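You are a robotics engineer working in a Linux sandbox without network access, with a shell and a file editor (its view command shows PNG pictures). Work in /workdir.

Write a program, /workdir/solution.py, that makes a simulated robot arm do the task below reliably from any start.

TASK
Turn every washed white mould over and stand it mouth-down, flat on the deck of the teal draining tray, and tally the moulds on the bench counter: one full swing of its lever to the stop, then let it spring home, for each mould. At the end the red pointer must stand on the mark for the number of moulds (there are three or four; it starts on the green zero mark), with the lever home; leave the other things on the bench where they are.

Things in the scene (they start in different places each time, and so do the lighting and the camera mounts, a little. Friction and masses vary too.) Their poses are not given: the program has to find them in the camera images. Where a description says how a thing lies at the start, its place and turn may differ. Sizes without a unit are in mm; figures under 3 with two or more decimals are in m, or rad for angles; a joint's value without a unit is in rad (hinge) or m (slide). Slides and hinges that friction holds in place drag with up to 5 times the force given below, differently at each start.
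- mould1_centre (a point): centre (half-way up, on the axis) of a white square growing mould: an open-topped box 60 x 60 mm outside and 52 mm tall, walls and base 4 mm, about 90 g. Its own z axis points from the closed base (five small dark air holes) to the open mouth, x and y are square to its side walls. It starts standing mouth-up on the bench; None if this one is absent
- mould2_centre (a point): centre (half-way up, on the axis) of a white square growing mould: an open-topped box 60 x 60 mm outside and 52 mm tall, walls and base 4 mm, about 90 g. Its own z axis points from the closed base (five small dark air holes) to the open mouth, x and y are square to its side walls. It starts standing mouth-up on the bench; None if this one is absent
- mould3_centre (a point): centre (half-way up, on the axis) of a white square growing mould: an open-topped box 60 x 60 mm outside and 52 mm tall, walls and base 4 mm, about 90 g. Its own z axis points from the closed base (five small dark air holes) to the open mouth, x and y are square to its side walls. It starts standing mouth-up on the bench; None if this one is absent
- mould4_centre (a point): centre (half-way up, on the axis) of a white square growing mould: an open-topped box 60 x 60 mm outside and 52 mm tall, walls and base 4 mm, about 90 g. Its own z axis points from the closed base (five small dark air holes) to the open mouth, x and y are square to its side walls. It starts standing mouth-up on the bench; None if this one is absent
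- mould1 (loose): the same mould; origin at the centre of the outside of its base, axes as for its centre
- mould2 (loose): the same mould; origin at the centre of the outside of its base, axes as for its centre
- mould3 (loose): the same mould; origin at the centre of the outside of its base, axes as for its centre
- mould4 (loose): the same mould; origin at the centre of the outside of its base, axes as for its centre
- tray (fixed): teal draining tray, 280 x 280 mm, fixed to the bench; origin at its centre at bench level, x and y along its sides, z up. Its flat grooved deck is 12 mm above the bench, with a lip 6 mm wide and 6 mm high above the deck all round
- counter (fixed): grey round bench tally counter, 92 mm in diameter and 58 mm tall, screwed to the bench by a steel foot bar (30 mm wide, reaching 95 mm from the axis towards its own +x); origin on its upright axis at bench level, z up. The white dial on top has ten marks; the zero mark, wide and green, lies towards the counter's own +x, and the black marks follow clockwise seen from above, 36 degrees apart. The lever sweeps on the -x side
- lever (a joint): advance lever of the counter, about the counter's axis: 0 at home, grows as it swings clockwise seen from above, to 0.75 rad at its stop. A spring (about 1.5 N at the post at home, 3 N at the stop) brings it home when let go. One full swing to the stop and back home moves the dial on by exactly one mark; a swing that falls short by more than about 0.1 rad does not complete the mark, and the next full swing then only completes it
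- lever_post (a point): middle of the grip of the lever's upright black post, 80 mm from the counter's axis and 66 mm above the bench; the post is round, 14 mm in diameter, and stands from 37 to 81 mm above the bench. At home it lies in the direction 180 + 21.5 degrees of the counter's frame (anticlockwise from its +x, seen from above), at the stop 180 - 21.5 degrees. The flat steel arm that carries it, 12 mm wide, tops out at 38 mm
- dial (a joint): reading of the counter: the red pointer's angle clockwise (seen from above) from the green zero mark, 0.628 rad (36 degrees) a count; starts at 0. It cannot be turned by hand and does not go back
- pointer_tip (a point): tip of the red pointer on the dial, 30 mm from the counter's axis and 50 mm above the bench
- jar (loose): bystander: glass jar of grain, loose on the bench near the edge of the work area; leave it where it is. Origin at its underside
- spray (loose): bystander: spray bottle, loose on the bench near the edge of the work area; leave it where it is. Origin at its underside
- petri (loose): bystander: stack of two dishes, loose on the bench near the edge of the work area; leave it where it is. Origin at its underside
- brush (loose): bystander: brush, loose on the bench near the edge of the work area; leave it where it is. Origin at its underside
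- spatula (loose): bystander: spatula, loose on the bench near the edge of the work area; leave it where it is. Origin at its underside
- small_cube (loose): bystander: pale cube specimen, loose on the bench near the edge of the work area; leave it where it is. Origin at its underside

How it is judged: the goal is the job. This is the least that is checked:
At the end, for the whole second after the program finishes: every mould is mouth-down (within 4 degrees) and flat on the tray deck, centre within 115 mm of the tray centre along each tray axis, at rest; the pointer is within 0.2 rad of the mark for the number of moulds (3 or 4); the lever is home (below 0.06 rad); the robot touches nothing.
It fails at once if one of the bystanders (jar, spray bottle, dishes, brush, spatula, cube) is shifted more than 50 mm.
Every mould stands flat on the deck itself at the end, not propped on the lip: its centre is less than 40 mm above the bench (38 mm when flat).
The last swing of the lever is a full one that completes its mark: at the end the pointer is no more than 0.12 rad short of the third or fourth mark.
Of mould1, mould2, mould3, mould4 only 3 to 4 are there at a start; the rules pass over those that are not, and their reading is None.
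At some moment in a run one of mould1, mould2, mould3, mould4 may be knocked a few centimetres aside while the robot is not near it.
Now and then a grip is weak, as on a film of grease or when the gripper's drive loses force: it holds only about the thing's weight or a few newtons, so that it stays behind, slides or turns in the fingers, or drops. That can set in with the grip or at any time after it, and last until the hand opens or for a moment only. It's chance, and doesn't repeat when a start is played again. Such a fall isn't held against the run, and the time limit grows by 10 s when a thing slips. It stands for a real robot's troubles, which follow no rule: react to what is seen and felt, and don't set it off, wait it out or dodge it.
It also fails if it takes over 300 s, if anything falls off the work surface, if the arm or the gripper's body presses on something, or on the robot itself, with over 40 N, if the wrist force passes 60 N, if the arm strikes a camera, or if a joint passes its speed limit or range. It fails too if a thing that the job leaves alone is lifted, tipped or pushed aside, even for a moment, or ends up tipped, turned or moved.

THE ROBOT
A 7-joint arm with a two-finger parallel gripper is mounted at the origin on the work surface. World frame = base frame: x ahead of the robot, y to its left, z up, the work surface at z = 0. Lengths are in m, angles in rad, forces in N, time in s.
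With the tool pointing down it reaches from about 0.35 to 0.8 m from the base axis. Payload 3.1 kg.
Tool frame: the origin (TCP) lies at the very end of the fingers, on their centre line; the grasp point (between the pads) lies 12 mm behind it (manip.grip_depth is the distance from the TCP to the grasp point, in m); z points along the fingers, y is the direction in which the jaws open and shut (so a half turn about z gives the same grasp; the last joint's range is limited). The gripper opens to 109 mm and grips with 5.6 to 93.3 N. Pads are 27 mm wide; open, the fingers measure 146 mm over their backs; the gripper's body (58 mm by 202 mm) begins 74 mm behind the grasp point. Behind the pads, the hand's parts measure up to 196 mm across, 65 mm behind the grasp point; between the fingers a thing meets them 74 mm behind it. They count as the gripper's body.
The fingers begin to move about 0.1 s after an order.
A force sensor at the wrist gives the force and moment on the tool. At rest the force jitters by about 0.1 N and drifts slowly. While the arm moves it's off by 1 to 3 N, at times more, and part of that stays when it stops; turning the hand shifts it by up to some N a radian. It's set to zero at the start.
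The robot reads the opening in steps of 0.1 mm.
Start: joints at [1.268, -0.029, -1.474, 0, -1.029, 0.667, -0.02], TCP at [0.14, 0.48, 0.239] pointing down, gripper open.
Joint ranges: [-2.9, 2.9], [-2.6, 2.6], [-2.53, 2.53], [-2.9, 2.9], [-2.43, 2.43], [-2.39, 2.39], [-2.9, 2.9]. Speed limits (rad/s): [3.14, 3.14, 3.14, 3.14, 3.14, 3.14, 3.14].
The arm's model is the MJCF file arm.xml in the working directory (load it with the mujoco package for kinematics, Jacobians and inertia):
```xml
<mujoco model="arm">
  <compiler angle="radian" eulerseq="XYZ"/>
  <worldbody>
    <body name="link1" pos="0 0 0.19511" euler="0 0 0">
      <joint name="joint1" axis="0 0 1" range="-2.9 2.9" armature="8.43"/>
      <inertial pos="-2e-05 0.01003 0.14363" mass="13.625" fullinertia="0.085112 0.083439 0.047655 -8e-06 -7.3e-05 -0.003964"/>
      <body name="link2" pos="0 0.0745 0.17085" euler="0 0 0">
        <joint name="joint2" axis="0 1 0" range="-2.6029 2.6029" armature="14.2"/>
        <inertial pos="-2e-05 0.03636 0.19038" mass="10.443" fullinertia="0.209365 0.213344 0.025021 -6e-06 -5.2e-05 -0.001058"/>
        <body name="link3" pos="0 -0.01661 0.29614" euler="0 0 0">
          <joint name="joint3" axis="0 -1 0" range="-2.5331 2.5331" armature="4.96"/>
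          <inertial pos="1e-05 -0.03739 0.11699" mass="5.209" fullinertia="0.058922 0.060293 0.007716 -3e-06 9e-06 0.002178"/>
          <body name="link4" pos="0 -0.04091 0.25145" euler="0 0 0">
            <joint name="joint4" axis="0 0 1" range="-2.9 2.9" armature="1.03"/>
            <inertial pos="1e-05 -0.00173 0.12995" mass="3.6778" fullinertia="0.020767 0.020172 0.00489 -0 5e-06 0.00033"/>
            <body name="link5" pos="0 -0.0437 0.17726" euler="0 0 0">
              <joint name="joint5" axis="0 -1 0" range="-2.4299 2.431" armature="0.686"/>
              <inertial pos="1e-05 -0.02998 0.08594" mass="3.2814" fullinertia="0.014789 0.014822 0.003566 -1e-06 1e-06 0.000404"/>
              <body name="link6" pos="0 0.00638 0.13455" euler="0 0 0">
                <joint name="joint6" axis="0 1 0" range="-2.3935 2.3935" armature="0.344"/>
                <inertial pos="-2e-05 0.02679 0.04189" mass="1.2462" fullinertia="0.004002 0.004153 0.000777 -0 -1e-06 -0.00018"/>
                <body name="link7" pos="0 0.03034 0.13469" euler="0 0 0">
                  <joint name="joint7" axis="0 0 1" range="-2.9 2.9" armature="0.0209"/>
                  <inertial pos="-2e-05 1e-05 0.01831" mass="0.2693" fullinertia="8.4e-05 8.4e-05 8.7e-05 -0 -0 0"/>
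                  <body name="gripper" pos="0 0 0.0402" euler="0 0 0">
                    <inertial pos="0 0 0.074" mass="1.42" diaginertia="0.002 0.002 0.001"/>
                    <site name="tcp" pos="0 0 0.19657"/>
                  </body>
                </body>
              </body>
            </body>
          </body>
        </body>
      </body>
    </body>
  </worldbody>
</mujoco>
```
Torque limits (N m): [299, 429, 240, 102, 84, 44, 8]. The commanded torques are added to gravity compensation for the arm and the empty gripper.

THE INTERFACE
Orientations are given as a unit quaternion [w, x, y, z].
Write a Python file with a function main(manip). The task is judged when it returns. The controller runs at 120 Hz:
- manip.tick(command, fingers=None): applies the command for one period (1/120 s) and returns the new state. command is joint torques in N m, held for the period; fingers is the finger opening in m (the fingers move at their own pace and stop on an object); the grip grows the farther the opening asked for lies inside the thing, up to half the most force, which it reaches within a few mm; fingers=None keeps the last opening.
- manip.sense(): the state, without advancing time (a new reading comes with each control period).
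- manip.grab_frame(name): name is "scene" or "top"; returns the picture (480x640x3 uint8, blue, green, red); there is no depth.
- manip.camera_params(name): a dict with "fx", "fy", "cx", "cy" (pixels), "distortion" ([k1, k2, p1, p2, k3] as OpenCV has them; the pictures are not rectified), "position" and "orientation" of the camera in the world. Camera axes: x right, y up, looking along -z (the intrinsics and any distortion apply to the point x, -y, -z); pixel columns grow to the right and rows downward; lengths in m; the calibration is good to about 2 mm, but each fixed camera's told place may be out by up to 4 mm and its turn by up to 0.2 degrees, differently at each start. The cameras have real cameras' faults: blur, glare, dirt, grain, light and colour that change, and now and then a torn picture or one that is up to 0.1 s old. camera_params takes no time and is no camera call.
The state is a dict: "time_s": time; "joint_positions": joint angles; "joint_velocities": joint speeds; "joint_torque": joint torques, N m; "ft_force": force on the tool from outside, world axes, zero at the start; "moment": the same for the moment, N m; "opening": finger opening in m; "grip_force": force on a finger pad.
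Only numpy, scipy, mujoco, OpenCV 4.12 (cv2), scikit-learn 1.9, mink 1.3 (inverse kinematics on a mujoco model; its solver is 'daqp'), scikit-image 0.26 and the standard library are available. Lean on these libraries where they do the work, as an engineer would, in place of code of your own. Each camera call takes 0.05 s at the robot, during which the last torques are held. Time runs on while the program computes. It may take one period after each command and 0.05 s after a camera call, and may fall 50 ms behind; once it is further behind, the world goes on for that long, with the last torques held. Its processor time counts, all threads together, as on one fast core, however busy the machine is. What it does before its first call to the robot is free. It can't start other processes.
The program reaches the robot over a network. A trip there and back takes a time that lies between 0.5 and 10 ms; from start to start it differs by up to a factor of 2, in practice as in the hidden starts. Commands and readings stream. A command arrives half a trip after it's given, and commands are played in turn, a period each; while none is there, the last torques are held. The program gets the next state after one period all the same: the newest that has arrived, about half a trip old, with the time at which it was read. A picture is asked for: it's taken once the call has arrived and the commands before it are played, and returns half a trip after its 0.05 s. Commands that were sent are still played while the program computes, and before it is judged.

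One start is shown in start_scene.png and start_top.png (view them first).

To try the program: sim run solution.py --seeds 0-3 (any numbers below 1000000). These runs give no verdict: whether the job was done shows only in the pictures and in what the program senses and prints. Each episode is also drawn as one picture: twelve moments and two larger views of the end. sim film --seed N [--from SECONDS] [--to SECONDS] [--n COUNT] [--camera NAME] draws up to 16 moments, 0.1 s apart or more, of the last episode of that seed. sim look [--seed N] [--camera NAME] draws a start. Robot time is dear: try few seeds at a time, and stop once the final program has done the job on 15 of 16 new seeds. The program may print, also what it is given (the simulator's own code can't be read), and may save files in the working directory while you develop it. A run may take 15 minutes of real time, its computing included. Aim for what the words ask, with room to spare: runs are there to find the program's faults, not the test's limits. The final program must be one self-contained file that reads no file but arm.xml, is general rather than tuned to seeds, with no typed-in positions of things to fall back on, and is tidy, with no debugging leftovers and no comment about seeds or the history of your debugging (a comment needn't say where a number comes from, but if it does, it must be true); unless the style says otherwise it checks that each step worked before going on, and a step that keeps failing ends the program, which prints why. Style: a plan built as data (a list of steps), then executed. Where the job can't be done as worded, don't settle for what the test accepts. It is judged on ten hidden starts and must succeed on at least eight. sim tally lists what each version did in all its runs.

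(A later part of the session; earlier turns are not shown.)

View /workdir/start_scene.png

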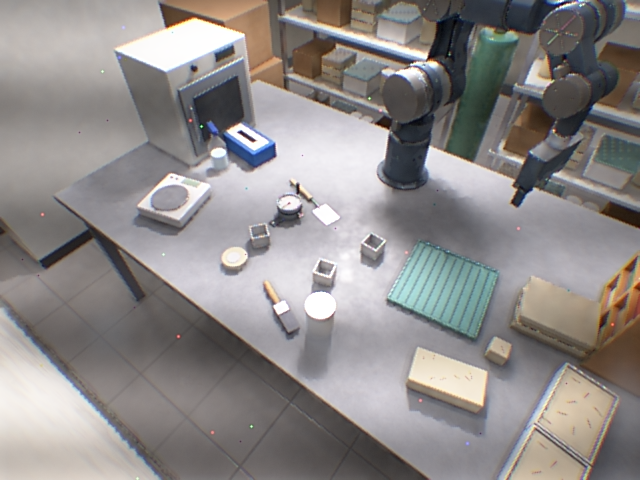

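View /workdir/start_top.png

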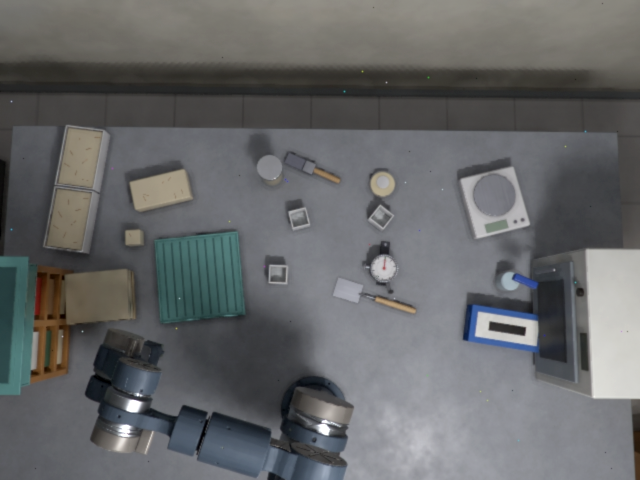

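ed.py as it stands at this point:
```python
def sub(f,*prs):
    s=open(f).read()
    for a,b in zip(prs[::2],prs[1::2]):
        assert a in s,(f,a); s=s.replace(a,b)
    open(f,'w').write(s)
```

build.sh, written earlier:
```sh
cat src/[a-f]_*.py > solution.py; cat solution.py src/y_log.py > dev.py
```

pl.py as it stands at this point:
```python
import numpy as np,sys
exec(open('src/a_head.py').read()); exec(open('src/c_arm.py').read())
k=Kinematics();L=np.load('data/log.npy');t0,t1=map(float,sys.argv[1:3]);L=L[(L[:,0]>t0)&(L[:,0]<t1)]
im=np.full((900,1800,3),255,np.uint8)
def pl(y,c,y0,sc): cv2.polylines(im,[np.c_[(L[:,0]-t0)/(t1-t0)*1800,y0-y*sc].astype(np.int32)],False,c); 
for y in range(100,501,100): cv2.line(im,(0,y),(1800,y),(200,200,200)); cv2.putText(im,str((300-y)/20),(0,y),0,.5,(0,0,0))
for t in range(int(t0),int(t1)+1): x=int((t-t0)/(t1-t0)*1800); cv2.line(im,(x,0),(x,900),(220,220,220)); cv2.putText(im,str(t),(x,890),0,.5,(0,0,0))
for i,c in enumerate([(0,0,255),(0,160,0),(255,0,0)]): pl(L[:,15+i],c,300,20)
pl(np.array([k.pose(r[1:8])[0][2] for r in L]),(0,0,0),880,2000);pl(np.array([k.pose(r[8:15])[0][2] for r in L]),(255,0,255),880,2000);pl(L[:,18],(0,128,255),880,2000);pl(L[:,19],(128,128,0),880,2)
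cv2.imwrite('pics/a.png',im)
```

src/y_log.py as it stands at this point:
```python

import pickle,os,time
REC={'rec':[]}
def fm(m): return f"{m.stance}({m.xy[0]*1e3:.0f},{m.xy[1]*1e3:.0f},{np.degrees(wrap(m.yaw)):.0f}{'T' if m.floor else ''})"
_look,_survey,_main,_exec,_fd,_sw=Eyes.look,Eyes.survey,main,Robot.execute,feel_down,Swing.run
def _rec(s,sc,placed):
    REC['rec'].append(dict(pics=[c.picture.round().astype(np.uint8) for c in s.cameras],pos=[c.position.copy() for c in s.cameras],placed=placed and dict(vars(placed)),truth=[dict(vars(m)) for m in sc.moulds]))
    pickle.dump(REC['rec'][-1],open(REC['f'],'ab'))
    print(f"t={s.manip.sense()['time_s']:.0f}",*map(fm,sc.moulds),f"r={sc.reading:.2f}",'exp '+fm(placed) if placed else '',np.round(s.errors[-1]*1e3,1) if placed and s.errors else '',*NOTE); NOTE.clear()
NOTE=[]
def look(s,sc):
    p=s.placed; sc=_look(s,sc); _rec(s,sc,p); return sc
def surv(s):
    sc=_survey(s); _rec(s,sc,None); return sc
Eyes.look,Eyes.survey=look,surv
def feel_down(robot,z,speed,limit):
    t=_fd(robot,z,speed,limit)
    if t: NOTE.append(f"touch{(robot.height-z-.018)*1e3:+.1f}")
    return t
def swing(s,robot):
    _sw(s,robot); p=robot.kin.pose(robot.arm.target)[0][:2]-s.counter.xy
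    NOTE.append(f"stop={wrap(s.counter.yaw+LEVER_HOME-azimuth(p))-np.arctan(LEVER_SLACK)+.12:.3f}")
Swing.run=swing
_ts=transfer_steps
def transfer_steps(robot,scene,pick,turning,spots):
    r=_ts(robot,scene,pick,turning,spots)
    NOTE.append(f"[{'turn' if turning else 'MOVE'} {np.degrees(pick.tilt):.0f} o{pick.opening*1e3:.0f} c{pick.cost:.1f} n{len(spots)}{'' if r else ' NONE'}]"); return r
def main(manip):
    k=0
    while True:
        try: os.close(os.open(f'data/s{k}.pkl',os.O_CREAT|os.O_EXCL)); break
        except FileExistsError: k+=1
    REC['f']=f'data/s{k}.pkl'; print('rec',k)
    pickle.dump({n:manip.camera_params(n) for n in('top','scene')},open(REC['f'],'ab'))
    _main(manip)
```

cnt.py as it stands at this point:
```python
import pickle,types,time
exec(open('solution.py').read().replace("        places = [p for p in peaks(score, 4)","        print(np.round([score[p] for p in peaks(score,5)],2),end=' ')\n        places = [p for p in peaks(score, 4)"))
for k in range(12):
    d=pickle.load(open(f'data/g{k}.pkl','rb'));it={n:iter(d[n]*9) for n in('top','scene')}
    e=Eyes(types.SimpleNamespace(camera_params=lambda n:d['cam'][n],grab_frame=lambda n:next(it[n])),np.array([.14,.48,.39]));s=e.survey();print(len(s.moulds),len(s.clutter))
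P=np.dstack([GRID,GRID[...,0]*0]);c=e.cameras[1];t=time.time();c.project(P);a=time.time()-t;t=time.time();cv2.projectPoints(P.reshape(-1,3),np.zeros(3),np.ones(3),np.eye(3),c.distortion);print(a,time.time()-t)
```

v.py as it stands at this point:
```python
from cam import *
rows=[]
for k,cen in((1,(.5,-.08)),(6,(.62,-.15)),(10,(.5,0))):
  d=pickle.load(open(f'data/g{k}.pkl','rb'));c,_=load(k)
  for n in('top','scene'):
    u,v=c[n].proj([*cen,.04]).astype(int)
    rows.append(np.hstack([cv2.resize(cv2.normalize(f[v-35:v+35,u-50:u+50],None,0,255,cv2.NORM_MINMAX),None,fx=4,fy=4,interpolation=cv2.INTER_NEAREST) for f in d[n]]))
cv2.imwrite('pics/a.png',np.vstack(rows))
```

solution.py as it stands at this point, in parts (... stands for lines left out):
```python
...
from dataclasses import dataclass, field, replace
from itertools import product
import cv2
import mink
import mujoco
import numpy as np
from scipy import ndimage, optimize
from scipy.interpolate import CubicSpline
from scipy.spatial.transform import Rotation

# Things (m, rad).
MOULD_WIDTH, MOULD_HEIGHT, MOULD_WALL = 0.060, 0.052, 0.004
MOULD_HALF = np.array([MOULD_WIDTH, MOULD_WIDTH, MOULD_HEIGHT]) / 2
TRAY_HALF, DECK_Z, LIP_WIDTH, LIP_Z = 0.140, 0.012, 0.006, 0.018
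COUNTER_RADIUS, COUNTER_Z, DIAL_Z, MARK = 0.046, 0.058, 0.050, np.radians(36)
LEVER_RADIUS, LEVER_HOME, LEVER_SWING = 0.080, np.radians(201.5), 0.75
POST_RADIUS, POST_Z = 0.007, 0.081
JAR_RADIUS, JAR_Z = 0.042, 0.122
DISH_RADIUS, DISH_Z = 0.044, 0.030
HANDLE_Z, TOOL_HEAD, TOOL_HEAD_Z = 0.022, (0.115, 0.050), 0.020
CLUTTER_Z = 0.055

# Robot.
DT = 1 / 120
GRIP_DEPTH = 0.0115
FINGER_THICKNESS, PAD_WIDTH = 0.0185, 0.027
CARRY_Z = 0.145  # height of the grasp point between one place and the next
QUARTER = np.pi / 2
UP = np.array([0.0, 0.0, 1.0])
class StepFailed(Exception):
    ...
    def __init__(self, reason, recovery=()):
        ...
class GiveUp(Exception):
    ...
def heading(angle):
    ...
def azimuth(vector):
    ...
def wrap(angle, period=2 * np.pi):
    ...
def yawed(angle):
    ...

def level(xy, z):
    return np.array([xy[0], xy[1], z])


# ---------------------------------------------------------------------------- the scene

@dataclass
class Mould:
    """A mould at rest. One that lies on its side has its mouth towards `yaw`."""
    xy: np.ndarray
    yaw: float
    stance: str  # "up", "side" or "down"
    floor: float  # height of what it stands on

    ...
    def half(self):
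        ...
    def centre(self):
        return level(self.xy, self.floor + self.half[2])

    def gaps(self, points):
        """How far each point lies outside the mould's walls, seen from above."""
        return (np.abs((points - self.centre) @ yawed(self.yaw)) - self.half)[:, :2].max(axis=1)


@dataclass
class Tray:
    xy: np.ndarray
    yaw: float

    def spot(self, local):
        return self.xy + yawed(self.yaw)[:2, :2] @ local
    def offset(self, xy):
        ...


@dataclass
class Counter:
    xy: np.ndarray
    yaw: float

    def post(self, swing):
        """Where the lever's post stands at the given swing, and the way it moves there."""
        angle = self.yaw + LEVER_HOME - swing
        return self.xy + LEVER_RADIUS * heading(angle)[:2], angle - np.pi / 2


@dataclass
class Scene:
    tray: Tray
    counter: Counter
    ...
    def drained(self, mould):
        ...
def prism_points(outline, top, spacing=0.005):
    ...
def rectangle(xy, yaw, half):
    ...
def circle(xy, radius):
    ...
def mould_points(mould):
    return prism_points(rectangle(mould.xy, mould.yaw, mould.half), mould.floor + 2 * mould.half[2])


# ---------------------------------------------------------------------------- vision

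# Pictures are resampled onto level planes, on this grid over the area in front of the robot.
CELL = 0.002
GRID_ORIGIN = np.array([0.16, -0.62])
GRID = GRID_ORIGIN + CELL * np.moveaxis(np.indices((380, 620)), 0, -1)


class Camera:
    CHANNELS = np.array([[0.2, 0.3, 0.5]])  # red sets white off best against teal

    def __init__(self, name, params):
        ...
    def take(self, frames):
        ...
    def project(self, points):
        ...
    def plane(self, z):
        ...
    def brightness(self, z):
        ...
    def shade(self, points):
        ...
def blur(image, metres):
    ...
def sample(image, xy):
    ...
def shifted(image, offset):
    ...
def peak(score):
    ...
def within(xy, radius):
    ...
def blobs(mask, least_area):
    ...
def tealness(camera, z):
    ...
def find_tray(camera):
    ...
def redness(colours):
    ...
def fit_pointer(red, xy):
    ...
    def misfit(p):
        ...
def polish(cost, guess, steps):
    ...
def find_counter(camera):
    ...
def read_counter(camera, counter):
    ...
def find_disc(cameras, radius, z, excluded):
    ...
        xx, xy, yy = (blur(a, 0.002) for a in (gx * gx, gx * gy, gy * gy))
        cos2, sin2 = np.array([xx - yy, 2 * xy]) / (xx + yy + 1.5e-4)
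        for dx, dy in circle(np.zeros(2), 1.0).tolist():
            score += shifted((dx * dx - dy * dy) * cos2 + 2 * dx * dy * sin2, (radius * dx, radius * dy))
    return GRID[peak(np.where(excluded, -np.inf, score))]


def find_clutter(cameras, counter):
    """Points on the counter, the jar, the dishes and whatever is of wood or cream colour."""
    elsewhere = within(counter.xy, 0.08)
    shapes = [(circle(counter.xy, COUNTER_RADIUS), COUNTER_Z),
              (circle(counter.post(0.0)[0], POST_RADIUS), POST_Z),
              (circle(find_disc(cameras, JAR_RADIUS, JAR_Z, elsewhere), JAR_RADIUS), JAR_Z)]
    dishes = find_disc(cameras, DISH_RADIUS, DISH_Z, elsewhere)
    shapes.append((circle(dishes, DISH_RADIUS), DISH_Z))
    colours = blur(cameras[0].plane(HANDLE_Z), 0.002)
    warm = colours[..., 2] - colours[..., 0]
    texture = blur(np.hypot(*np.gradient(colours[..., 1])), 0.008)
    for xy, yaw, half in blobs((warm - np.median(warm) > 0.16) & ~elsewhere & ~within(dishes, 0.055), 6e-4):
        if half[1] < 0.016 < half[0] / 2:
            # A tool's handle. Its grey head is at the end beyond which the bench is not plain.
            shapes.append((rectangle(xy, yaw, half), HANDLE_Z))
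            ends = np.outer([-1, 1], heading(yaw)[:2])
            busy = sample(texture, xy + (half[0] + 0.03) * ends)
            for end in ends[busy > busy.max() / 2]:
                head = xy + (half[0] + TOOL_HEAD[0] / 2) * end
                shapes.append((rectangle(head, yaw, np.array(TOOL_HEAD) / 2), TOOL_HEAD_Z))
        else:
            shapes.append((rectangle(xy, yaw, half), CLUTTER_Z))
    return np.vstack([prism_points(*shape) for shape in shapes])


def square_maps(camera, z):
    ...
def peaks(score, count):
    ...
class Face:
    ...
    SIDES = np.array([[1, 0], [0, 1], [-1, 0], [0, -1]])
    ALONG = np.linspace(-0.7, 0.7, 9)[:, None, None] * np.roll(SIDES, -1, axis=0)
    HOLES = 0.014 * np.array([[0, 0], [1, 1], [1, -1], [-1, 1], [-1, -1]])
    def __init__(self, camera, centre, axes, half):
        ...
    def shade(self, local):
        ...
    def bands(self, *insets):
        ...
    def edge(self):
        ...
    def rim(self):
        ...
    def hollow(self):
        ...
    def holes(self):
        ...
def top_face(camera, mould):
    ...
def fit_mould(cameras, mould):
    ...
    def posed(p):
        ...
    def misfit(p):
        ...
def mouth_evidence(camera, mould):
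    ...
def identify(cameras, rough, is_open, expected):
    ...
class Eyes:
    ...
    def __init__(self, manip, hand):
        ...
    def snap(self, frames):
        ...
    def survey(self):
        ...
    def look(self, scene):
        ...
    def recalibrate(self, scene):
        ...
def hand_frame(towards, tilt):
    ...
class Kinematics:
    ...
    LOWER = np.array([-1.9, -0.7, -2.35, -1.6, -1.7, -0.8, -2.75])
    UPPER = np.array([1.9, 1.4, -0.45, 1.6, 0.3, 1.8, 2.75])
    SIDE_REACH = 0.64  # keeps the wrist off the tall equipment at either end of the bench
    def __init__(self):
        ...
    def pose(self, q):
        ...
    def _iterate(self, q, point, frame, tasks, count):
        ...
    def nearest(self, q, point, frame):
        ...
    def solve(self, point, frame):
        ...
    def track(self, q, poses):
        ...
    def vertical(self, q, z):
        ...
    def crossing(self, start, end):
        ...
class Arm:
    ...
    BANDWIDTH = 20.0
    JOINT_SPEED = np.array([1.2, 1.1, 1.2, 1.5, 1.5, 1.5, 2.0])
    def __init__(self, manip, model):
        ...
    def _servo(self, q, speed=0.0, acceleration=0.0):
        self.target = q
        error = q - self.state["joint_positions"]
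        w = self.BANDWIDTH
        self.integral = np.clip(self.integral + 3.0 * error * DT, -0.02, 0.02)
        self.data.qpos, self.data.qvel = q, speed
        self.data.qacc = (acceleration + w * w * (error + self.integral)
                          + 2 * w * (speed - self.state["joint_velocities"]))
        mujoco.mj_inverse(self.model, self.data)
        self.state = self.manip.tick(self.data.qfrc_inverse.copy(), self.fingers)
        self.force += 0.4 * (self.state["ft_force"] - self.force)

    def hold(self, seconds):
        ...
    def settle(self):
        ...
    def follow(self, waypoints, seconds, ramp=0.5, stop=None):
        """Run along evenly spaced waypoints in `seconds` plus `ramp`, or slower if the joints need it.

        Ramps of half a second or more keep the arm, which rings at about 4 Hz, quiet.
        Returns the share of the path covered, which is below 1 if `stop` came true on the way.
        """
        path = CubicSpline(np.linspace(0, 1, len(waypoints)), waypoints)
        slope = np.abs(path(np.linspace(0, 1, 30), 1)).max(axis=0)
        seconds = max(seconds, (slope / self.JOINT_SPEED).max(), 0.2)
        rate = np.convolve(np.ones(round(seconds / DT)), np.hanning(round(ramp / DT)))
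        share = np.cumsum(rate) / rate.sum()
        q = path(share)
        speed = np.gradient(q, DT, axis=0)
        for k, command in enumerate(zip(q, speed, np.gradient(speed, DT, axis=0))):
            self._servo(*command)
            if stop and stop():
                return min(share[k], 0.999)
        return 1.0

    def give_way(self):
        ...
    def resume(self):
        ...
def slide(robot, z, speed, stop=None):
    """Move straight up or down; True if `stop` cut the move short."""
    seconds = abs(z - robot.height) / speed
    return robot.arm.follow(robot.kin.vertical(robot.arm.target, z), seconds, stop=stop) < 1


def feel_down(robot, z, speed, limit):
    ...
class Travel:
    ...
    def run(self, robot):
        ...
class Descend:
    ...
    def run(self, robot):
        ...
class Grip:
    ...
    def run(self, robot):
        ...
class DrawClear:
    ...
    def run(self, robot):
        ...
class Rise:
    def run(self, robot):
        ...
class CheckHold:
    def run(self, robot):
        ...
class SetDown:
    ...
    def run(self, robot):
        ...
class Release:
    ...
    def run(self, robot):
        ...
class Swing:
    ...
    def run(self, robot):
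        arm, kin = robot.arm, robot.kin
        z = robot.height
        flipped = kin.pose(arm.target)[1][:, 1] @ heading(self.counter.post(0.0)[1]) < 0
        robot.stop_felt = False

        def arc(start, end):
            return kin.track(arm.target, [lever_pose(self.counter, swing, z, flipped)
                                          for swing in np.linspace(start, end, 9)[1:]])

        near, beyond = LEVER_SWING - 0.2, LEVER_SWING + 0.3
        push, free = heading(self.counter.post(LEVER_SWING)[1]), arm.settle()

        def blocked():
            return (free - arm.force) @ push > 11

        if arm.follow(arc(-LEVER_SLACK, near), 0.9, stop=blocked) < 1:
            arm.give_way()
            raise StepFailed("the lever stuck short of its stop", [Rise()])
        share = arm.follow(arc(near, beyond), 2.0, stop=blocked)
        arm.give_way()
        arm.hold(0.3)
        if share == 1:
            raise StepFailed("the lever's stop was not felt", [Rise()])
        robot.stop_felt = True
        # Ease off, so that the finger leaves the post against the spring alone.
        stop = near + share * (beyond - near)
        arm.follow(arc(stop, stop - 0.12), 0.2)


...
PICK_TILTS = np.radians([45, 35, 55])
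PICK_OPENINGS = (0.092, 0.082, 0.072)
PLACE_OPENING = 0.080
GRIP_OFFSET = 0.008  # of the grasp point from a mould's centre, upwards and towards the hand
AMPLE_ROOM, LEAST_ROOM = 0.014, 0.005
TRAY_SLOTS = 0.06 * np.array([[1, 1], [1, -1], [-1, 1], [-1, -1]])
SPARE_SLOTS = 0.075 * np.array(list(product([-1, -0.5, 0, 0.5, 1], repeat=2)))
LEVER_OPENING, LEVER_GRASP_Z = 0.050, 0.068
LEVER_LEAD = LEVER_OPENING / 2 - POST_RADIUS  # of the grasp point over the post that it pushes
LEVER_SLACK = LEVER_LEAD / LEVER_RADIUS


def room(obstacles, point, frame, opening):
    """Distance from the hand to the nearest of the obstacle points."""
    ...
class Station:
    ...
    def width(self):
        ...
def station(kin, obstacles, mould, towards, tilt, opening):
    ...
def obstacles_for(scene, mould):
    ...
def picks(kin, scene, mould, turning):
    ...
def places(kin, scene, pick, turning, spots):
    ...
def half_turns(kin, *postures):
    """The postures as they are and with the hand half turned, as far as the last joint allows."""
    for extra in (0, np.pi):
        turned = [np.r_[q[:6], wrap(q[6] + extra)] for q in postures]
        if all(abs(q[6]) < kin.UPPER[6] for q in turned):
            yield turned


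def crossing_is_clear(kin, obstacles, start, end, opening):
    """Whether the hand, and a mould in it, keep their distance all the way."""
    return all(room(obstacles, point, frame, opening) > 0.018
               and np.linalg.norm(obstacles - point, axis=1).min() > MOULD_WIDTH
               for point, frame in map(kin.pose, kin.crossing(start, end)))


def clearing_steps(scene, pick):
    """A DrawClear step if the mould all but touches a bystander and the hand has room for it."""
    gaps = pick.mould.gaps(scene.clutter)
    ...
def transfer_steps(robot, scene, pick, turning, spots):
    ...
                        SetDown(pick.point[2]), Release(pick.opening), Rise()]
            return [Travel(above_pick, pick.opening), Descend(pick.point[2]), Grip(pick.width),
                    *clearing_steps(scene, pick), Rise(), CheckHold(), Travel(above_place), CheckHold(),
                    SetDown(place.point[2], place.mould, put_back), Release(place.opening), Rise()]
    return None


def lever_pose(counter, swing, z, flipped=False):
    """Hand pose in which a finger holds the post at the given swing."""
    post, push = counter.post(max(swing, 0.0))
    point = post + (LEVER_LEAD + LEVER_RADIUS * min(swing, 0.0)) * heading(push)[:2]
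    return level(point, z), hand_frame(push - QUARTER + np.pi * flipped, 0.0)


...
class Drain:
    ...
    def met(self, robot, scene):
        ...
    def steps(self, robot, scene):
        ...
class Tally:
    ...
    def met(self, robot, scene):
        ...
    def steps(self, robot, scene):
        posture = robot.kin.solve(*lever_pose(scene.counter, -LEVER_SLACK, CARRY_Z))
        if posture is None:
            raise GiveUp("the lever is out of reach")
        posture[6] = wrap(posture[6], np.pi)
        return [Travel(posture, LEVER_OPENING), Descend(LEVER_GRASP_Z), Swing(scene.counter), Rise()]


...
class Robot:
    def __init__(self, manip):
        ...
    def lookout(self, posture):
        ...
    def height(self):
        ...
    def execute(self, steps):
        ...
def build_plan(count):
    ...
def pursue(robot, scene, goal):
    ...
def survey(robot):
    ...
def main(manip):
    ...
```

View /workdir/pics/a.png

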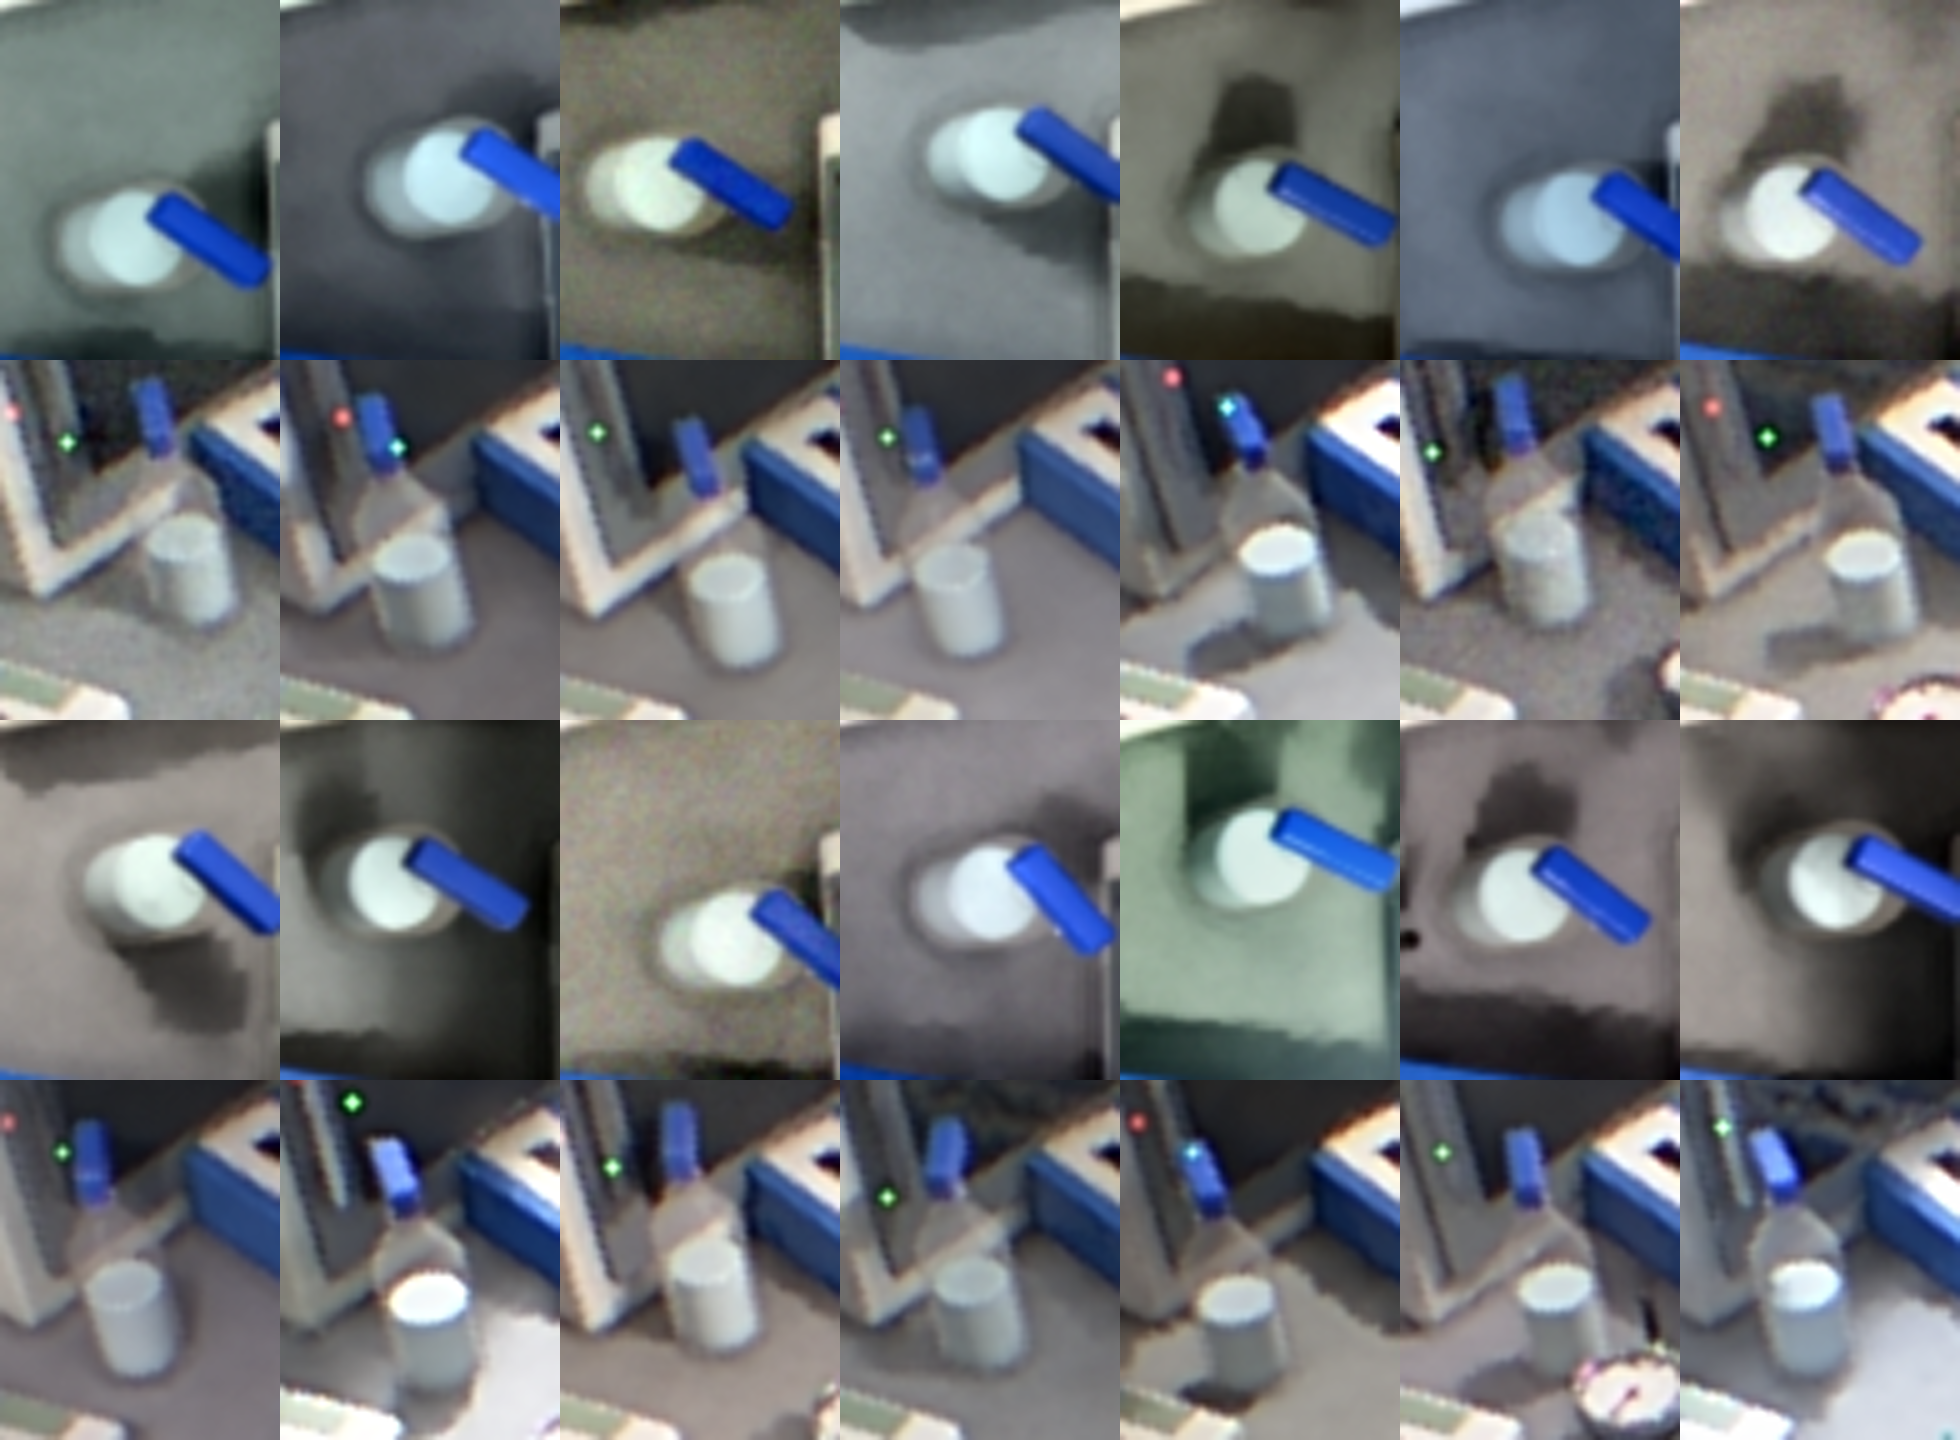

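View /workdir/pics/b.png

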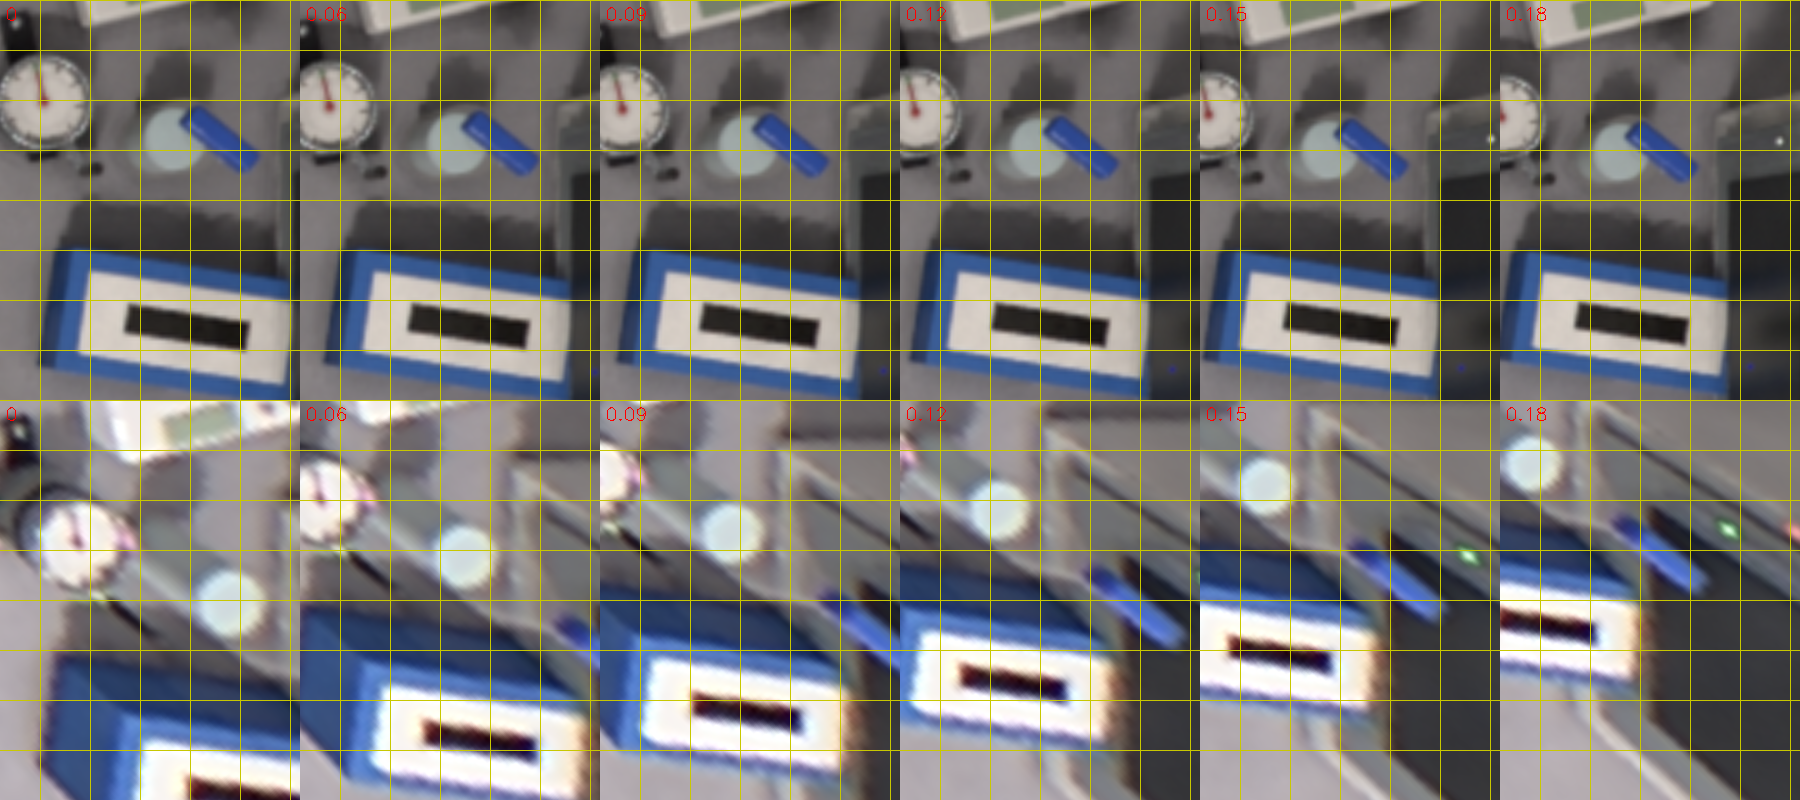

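```bash
cd /workdir; python - <<'E'
from ed import sub
sub('src/a_head.py',"CLUTTER_Z = 0.055","SPRAY_RADIUS, SPRAY_SHOULDER_Z, SPRAY_Z = 0.036, 0.135, 0.195\nLIQUID_RADIUS, LIQUID_Z = 0.029, 0.073  # the surface in the clear spray bottle\nBOX_Z, CLUTTER_Z = 0.088, 0.055",
'''    def post(self, swing):
        """Where the lever's post stands at the given swing, and the way it moves there."""
        angle = self.yaw + LEVER_HOME - swing
        return self.xy + LEVER_RADIUS * heading(angle)[:2], angle - np.pi / 2
''','''    @property
    def post(self):
        """Where the lever's post stands at home."""
        return self.xy + LEVER_RADIUS * heading(self.yaw + LEVER_HOME)[:2]

    def push(self, swing):
        """Azimuth in which the post moves at the given swing."""
        return self.yaw + LEVER_HOME - swing - QUARTER

    def swung(self, point, frame, swing):
        """A hand pose carried round the axis with the lever."""
        axis, turn = level(self.xy, 0.0), yawed(-swing)
        return axis + turn @ (point - axis), turn @ frame
''')
sub('src/b_vision.py',"[0.16, -0.62]","[0.16, -0.74]","(380, 620)","(380, 680)","counter.post(0.0)[0]","counter.post",
'''def find_clutter(cameras, counter):
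    """Points on the counter, the jar, the dishes and whatever is of wood or cream colour."""
''','''def blue_blobs(camera, z):
    colours = blur(camera.plane(z), 0.002)
    blue = colours[..., 0] - colours[..., 2]
    return blobs(blue - np.median(blue) > 0.4, 8e-4)


def find_blue_things(cameras):
    """Outlines and heights of the blue box and of the spray bottle, which has a slim blue head."""
    shapes = [(rectangle(*blob), BOX_Z) for blob in blue_blobs(cameras[0], BOX_Z) if blob[2][1] > 0.03]
    for xy, yaw, half in blue_blobs(cameras[0], SPRAY_Z - 0.01):
        if half[1] < 0.03 and half[0] < 0.06:
            axis = find_disc(cameras, LIQUID_RADIUS, LIQUID_Z, ~within(xy, 0.045))
            shapes += [(rectangle(xy, yaw, half), SPRAY_Z), (circle(axis, SPRAY_RADIUS), SPRAY_SHOULDER_Z),
                       (circle(axis, SPRAY_RADIUS * 0.6), SPRAY_Z)]
    return shapes


def find_clutter(cameras, counter):
    """Points on the counter, the jar, the dishes and whatever is blue or of wood or cream colour."""
''',"    return np.vstack([prism_points(*shape) for shape in shapes])","    return np.vstack([prism_points(*shape) for shape in shapes + find_blue_things(cameras)])")
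sub('src/c_arm.py','''        self.integral = np.clip(self.integral + 3.0 * error * DT, -0.02, 0.02)
''','''        if np.linalg.norm(self.force) < 8:  # no winding up against a contact
            self.integral = np.clip(self.integral + 3.0 * error * DT, -0.02, 0.02)
''')
s=open('src/d_steps.py').read();a=s.index("@dataclass\nclass Swing")
s=s[:a]+'''@dataclass
class Swing:
    """Push the lever's post round with the inside of a finger until the stop is felt.

    The finger meets the post after the hand has gone round by `slack`.
    """
    counter: Counter
    slack: float

    def run(self, robot):
        arm, kin = robot.arm, robot.kin
        robot.stop_felt = False
        push, free = heading(self.counter.push(LEVER_SWING)), arm.settle()

        def arc(angle):
            pose = kin.pose(arm.target)
            return kin.track(arm.target, [self.counter.swung(*pose, a) for a in np.linspace(0, angle, 9)[1:]])

        def at_stop():
            return (free - arm.force) @ push > 11

        def blocked():
            return at_stop() or np.linalg.norm(arm.force - free) > 28

        if arm.follow(arc(self.slack + LEVER_SWING - STOP_SEARCH[0]), 0.9, stop=blocked):
            arm.give_way()
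            raise StepFailed("the lever stuck short of its stop", [Rise()])
        robot.stop_felt = arm.follow(arc(sum(STOP_SEARCH)), 2.0, stop=blocked) and at_stop()
        arm.give_way()
        arm.hold(0.3)
        # Ease off, so that the finger leaves the post against the spring alone.
        arm.follow(arc(-0.12), 0.2)
        if not robot.stop_felt:
            raise StepFailed("the lever's stop was not felt", [Rise()])


'''
s=s.replace("seconds, stop=stop) < 1","seconds, stop=stop)")
open('src/d_steps.py','w').write(s)
sub('src/a_head.py',"POST_RADIUS, POST_Z","STOP_SEARCH = (0.2, 0.3)  # the stop is felt for from this far before its place to this far beyond\nPOST_RADIUS, POST_Z")
sub('src/c_arm.py',"Returns the share of the path covered, which is below 1 if `stop` came true on the way.","Returns True if `stop` came true on the way and ended the move.",
'''        share = np.cumsum(rate) / rate.sum()
        q = path(share)''','''        q = path(np.cumsum(rate) / rate.sum())''',"for k, command in enumerate(zip(q, speed, np.gradient(speed, DT, axis=0))):","for command in zip(q, speed, np.gradient(speed, DT, axis=0)):",
"return min(share[k], 0.999)\n        return 1.0","return True\n        return False")
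s=open('src/e_plan.py').read()
a=s.index("def lever_pose");b=s.index("@dataclass\nclass Drain")
s=s[:a]+'''def lever_steps(robot, scene, skew, opening):
    """(cost, steps) for a swing with the jaws turned by `skew` from the way the post moves, or None."""
    kin, counter = robot.kin, scene.counter
    jaws, lead = counter.push(0.0) + skew, opening / 2 - POST_RADIUS
    slack = lead / (LEVER_RADIUS * np.cos(skew))
    touching = level(counter.post, LEVER_GRASP_Z) + lead * heading(jaws), hand_frame(jaws - QUARTER, 0.0)
    poses = [counter.swung(*touching, swing) for swing in np.linspace(-slack, LEVER_SWING, 8)]
    obstacles = obstacles_for(scene, None)
    obstacles = obstacles[np.linalg.norm(obstacles[:, :2] - counter.post, axis=1) > 2 * POST_RADIUS]
    # The counter is located along with its post, so the fingertips may pass close above it.
    others = obstacles[np.linalg.norm(obstacles[:, :2] - counter.xy, axis=1) > COUNTER_RADIUS + 0.003]
    space = min(room(others, point + lift * UP, frame, opening) for point, frame in poses for lift in (0, 0.04))
    posture = kin.solve(level(poses[0][0], CARRY_Z), poses[0][1])
    if space < LEAST_ROOM or posture is None:
        return None
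    posture[6] = wrap(posture[6], np.pi)
    if not crossing_is_clear(kin, others, robot.lookout(posture), posture, opening, holding=False):
        return None
    cost = 1000 * max(1.5 * AMPLE_ROOM - space, 0) + 5 * abs(skew) - 200 * opening
    return cost, [Travel(posture, opening), Descend(LEVER_GRASP_Z), Swing(counter, slack), Rise()]


'''+s[b:]
a=s.index("        posture = robot.kin.solve(*lever_pose")
s=s[:a]+'''        options = [lever_steps(robot, scene, *way) for way in product(LEVER_SKEWS, LEVER_OPENINGS)]
        if not any(options):
            raise GiveUp("the lever cannot be reached clear of the other things")
        return min(filter(None, options), key=lambda option: option[0])[1]


'''
a=s.index("LEVER_OPENING, LEVER_GRASP_Z");b=s.index("\n\ndef room")
s=s[:a]+'''LEVER_OPENINGS, LEVER_SKEWS = (0.046, 0.032), np.radians([0, 20, -20, 35, -35, 45, -45, 55, -55])
LEVER_GRASP_Z = COUNTER_Z + 0.006 + GRIP_DEPTH
'''+s[b:]
s=s.replace('''    obstacles = obstacles[np.linalg.norm(obstacles[:, :2] - counter.post, axis=1) > 2 * POST_RADIUS]
    # The counter is located along with its post, so the fingertips may pass close above it.
    others = obstacles[np.linalg.norm(obstacles[:, :2] - counter.xy, axis=1) > COUNTER_RADIUS + 0.003]
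''','''    # The fingertips stay above the counter's body, and its post is meant to be touched.
    others = obstacles[(np.linalg.norm(obstacles[:, :2] - counter.post, axis=1) > POST_RADIUS + 0.003)
                       & (np.linalg.norm(obstacles[:, :2] - counter.xy, axis=1) > COUNTER_RADIUS + 0.003)]
''').replace('''start, end, opening):
    """Whether the hand, and a mould in it, keep their distance all the way."""
    return all(room(obstacles, point, frame, opening) > 0.018
               and np.linalg.norm(obstacles - point, axis=1).min() > MOULD_WIDTH
''','''start, end, opening, holding=True):
    """Whether the hand, and a mould if it is holding one, keep their distance all the way."""
    return all(room(obstacles, point, frame, opening) > (0.018 if holding else 0.01)
               and not (holding and np.linalg.norm(obstacles - point, axis=1).min() < MOULD_WIDTH)
''')
open('src/e_plan.py','w').write(s)
s=open('src/y_log.py').read();a=s.index("def swing");b=s.index("Swing.run=swing")
s=s[:a]+'''def swing(s,robot):
    f=robot.kin.pose(robot.arm.target)[1];sk=wrap(azimuth(f[:,1])-s.counter.push(-s.slack),np.pi);_sw(s,robot);g=robot.kin.pose(robot.arm.target)[1]
    NOTE.append(f"skew={np.degrees(sk):.0f} stop={wrap(azimuth(f[:,1])-azimuth(g[:,1]))-s.slack+.12:.3f}")
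'''+s[b:]
open('src/y_log.py','w').write(s)
E
sh build.sh; python cnt.py; cat > lv.py <<'E'
import pickle,types,sys,time,copy
exec(open('solution.py').read())
kin=Kinematics();start=np.array([1.268,-.0215,-1.487,0,-1.032,.667,0])
robot=types.SimpleNamespace(kin=kin,lookout=lambda p:np.r_[start[:6],p[6]]);ims=[];S=[]
def best(s):
    o=[(r[0]+200*op-5*abs(sk),round(np.degrees(sk)),op,r[0]) for sk,op in product(LEVER_SKEWS,LEVER_OPENINGS) if (r:=lever_steps(robot,s,sk,op))]
    return (lambda b:f'{b[1]}deg o{b[2]*1e3:.0f} room{21-b[0]:.0f}')(min(o,key=lambda x:x[3])) if o else 'NONE'
for k in range(14):
    d=pickle.load(open(f'data/g{k}.pkl','rb'));it={n:iter(d[n]*9) for n in('top','scene')}
    e=Eyes(types.SimpleNamespace(camera_params=lambda n:d['cam'][n],grab_frame=lambda n:next(it[n])),np.array([.14,.48,.39]));s=e.survey();s.moulds=[];S.append((s,e))
    t=time.time();print(k,s.counter.xy.round(3),len(find_blue_things(e.cameras)),best(s),round(time.time()-t,2))
    c=e.cameras[0];im=cv2.resize(c.picture.astype(np.uint8),None,fx=3,fy=3,interpolation=cv2.INTER_CUBIC)
    for u in c.project(s.clutter): cv2.circle(im,(u*3+1).astype(int),0,(0,255,255))
    ims.append(im[690:1110,1290:1690])
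ims.append(ims[0]*0);cv2.imwrite('pics/a.png',np.vstack([np.hstack(ims[i:i+5]) for i in(0,5,10)]))
s,e=S[12];bl=np.vstack([prism_points(*x) for x in find_blue_things(e.cameras)]);s.clutter=bl
for y in(-.46,-.49):
  for x in(.44,.48,.52,.56,.62):
    print(x,y,[best(replace(s,counter=Counter(np.array([x,y]),a))) for a in(-.5,0,.3,.55)])
E
python lv.py
```

View /workdir/pics/a.png

```text
[0.98 0.96 0.96 0.95 0.35] 4 4952
[0.98 0.97 0.97 0.93 0.36] 4 5048
[0.98 0.94 0.93 0.38 0.35] 3 4950
[0.95 0.94 0.91 0.88 0.42] 4 5196
[1.   0.99 0.99 0.99 0.35] 4 5190
[1.   0.98 0.98 0.95 0.33] 4 4990
[1.   0.98 0.97 0.37 0.29] 3 5066
[0.98 0.97 0.96 0.89 0.36] 4 4982
[0.99 0.94 0.87 0.86 0.29] 4 4980
[0.98 0.98 0.97 0.3  0.3 ] 3 4269
[0.98 0.96 0.94 0.92 0.3 ] 4 4968
[0.98 0.96 0.95 0.95 0.38] 4 3914
0.01422262191772461 0.13742423057556152
0 [ 0.556 -0.395] 4 0deg o46 room21 0.41
1 [ 0.461 -0.274] 4 0deg o46 room21 0.35
2 [ 0.489 -0.345] 4 0deg o46 room21 0.46
3 [ 0.597 -0.294] 4 0deg o46 room21 0.44
4 [ 0.562 -0.318] 4 0deg o46 room21 0.39
5 [ 0.441 -0.44 ] 4 35deg o46 room13 0.43
6 [ 0.523 -0.444] 4 20deg o46 room21 0.48
7 [ 0.464 -0.401] 4 0deg o46 room21 0.4
8 [ 0.509 -0.394] 4 0deg o46 room21 0.4
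9 [ 0.472 -0.423] 4 0deg o46 room21 0.38
10 [ 0.637 -0.289] 4 0deg o46 room21 0.34
11 [ 0.595 -0.281] 4 0deg o46 room21 0.31
12 [ 0.495 -0.492] 4 55deg o32 room7 0.35
13 [ 0.592 -0.332] 4 0deg o46 room21 0.34
0.44 -0.46 ['0deg o32 room8', 'NONE', 'NONE', 'NONE']
0.48 -0.46 ['0deg o46 room21', '-55deg o32 room19', '35deg o32 room10', '35deg o32 room9']
0.52 -0.46 ['0deg o46 room21', '35deg o46 room21', '35deg o46 room21', '35deg o32 room19']
0.56 -0.46 ['0deg o46 room21', '20deg o46 room21', '20deg o46 room21', '20deg o46 room21']
0.62 -0.46 ['0deg o46 room21', '0deg o46 room21', '0deg o46 room21', '0deg o46 room21']
0.44 -0.49 ['NONE', 'NONE', 'NONE', 'NONE']
0.48 -0.49 ['-20deg o46 room19', '-55deg o32 room14', 'NONE', 'NONE']
0.52 -0.49 ['55deg o46 room21', '55deg o32 room17', 'NONE', 'NONE']
0.56 -0.49 ['35deg o46 room21', '35deg o46 room21', '20deg o46 room12', 'NONE']
0.62 -0.49 ['0deg o46 room21', '0deg o46 room21', '0deg o46 room21', 'NONE']
```

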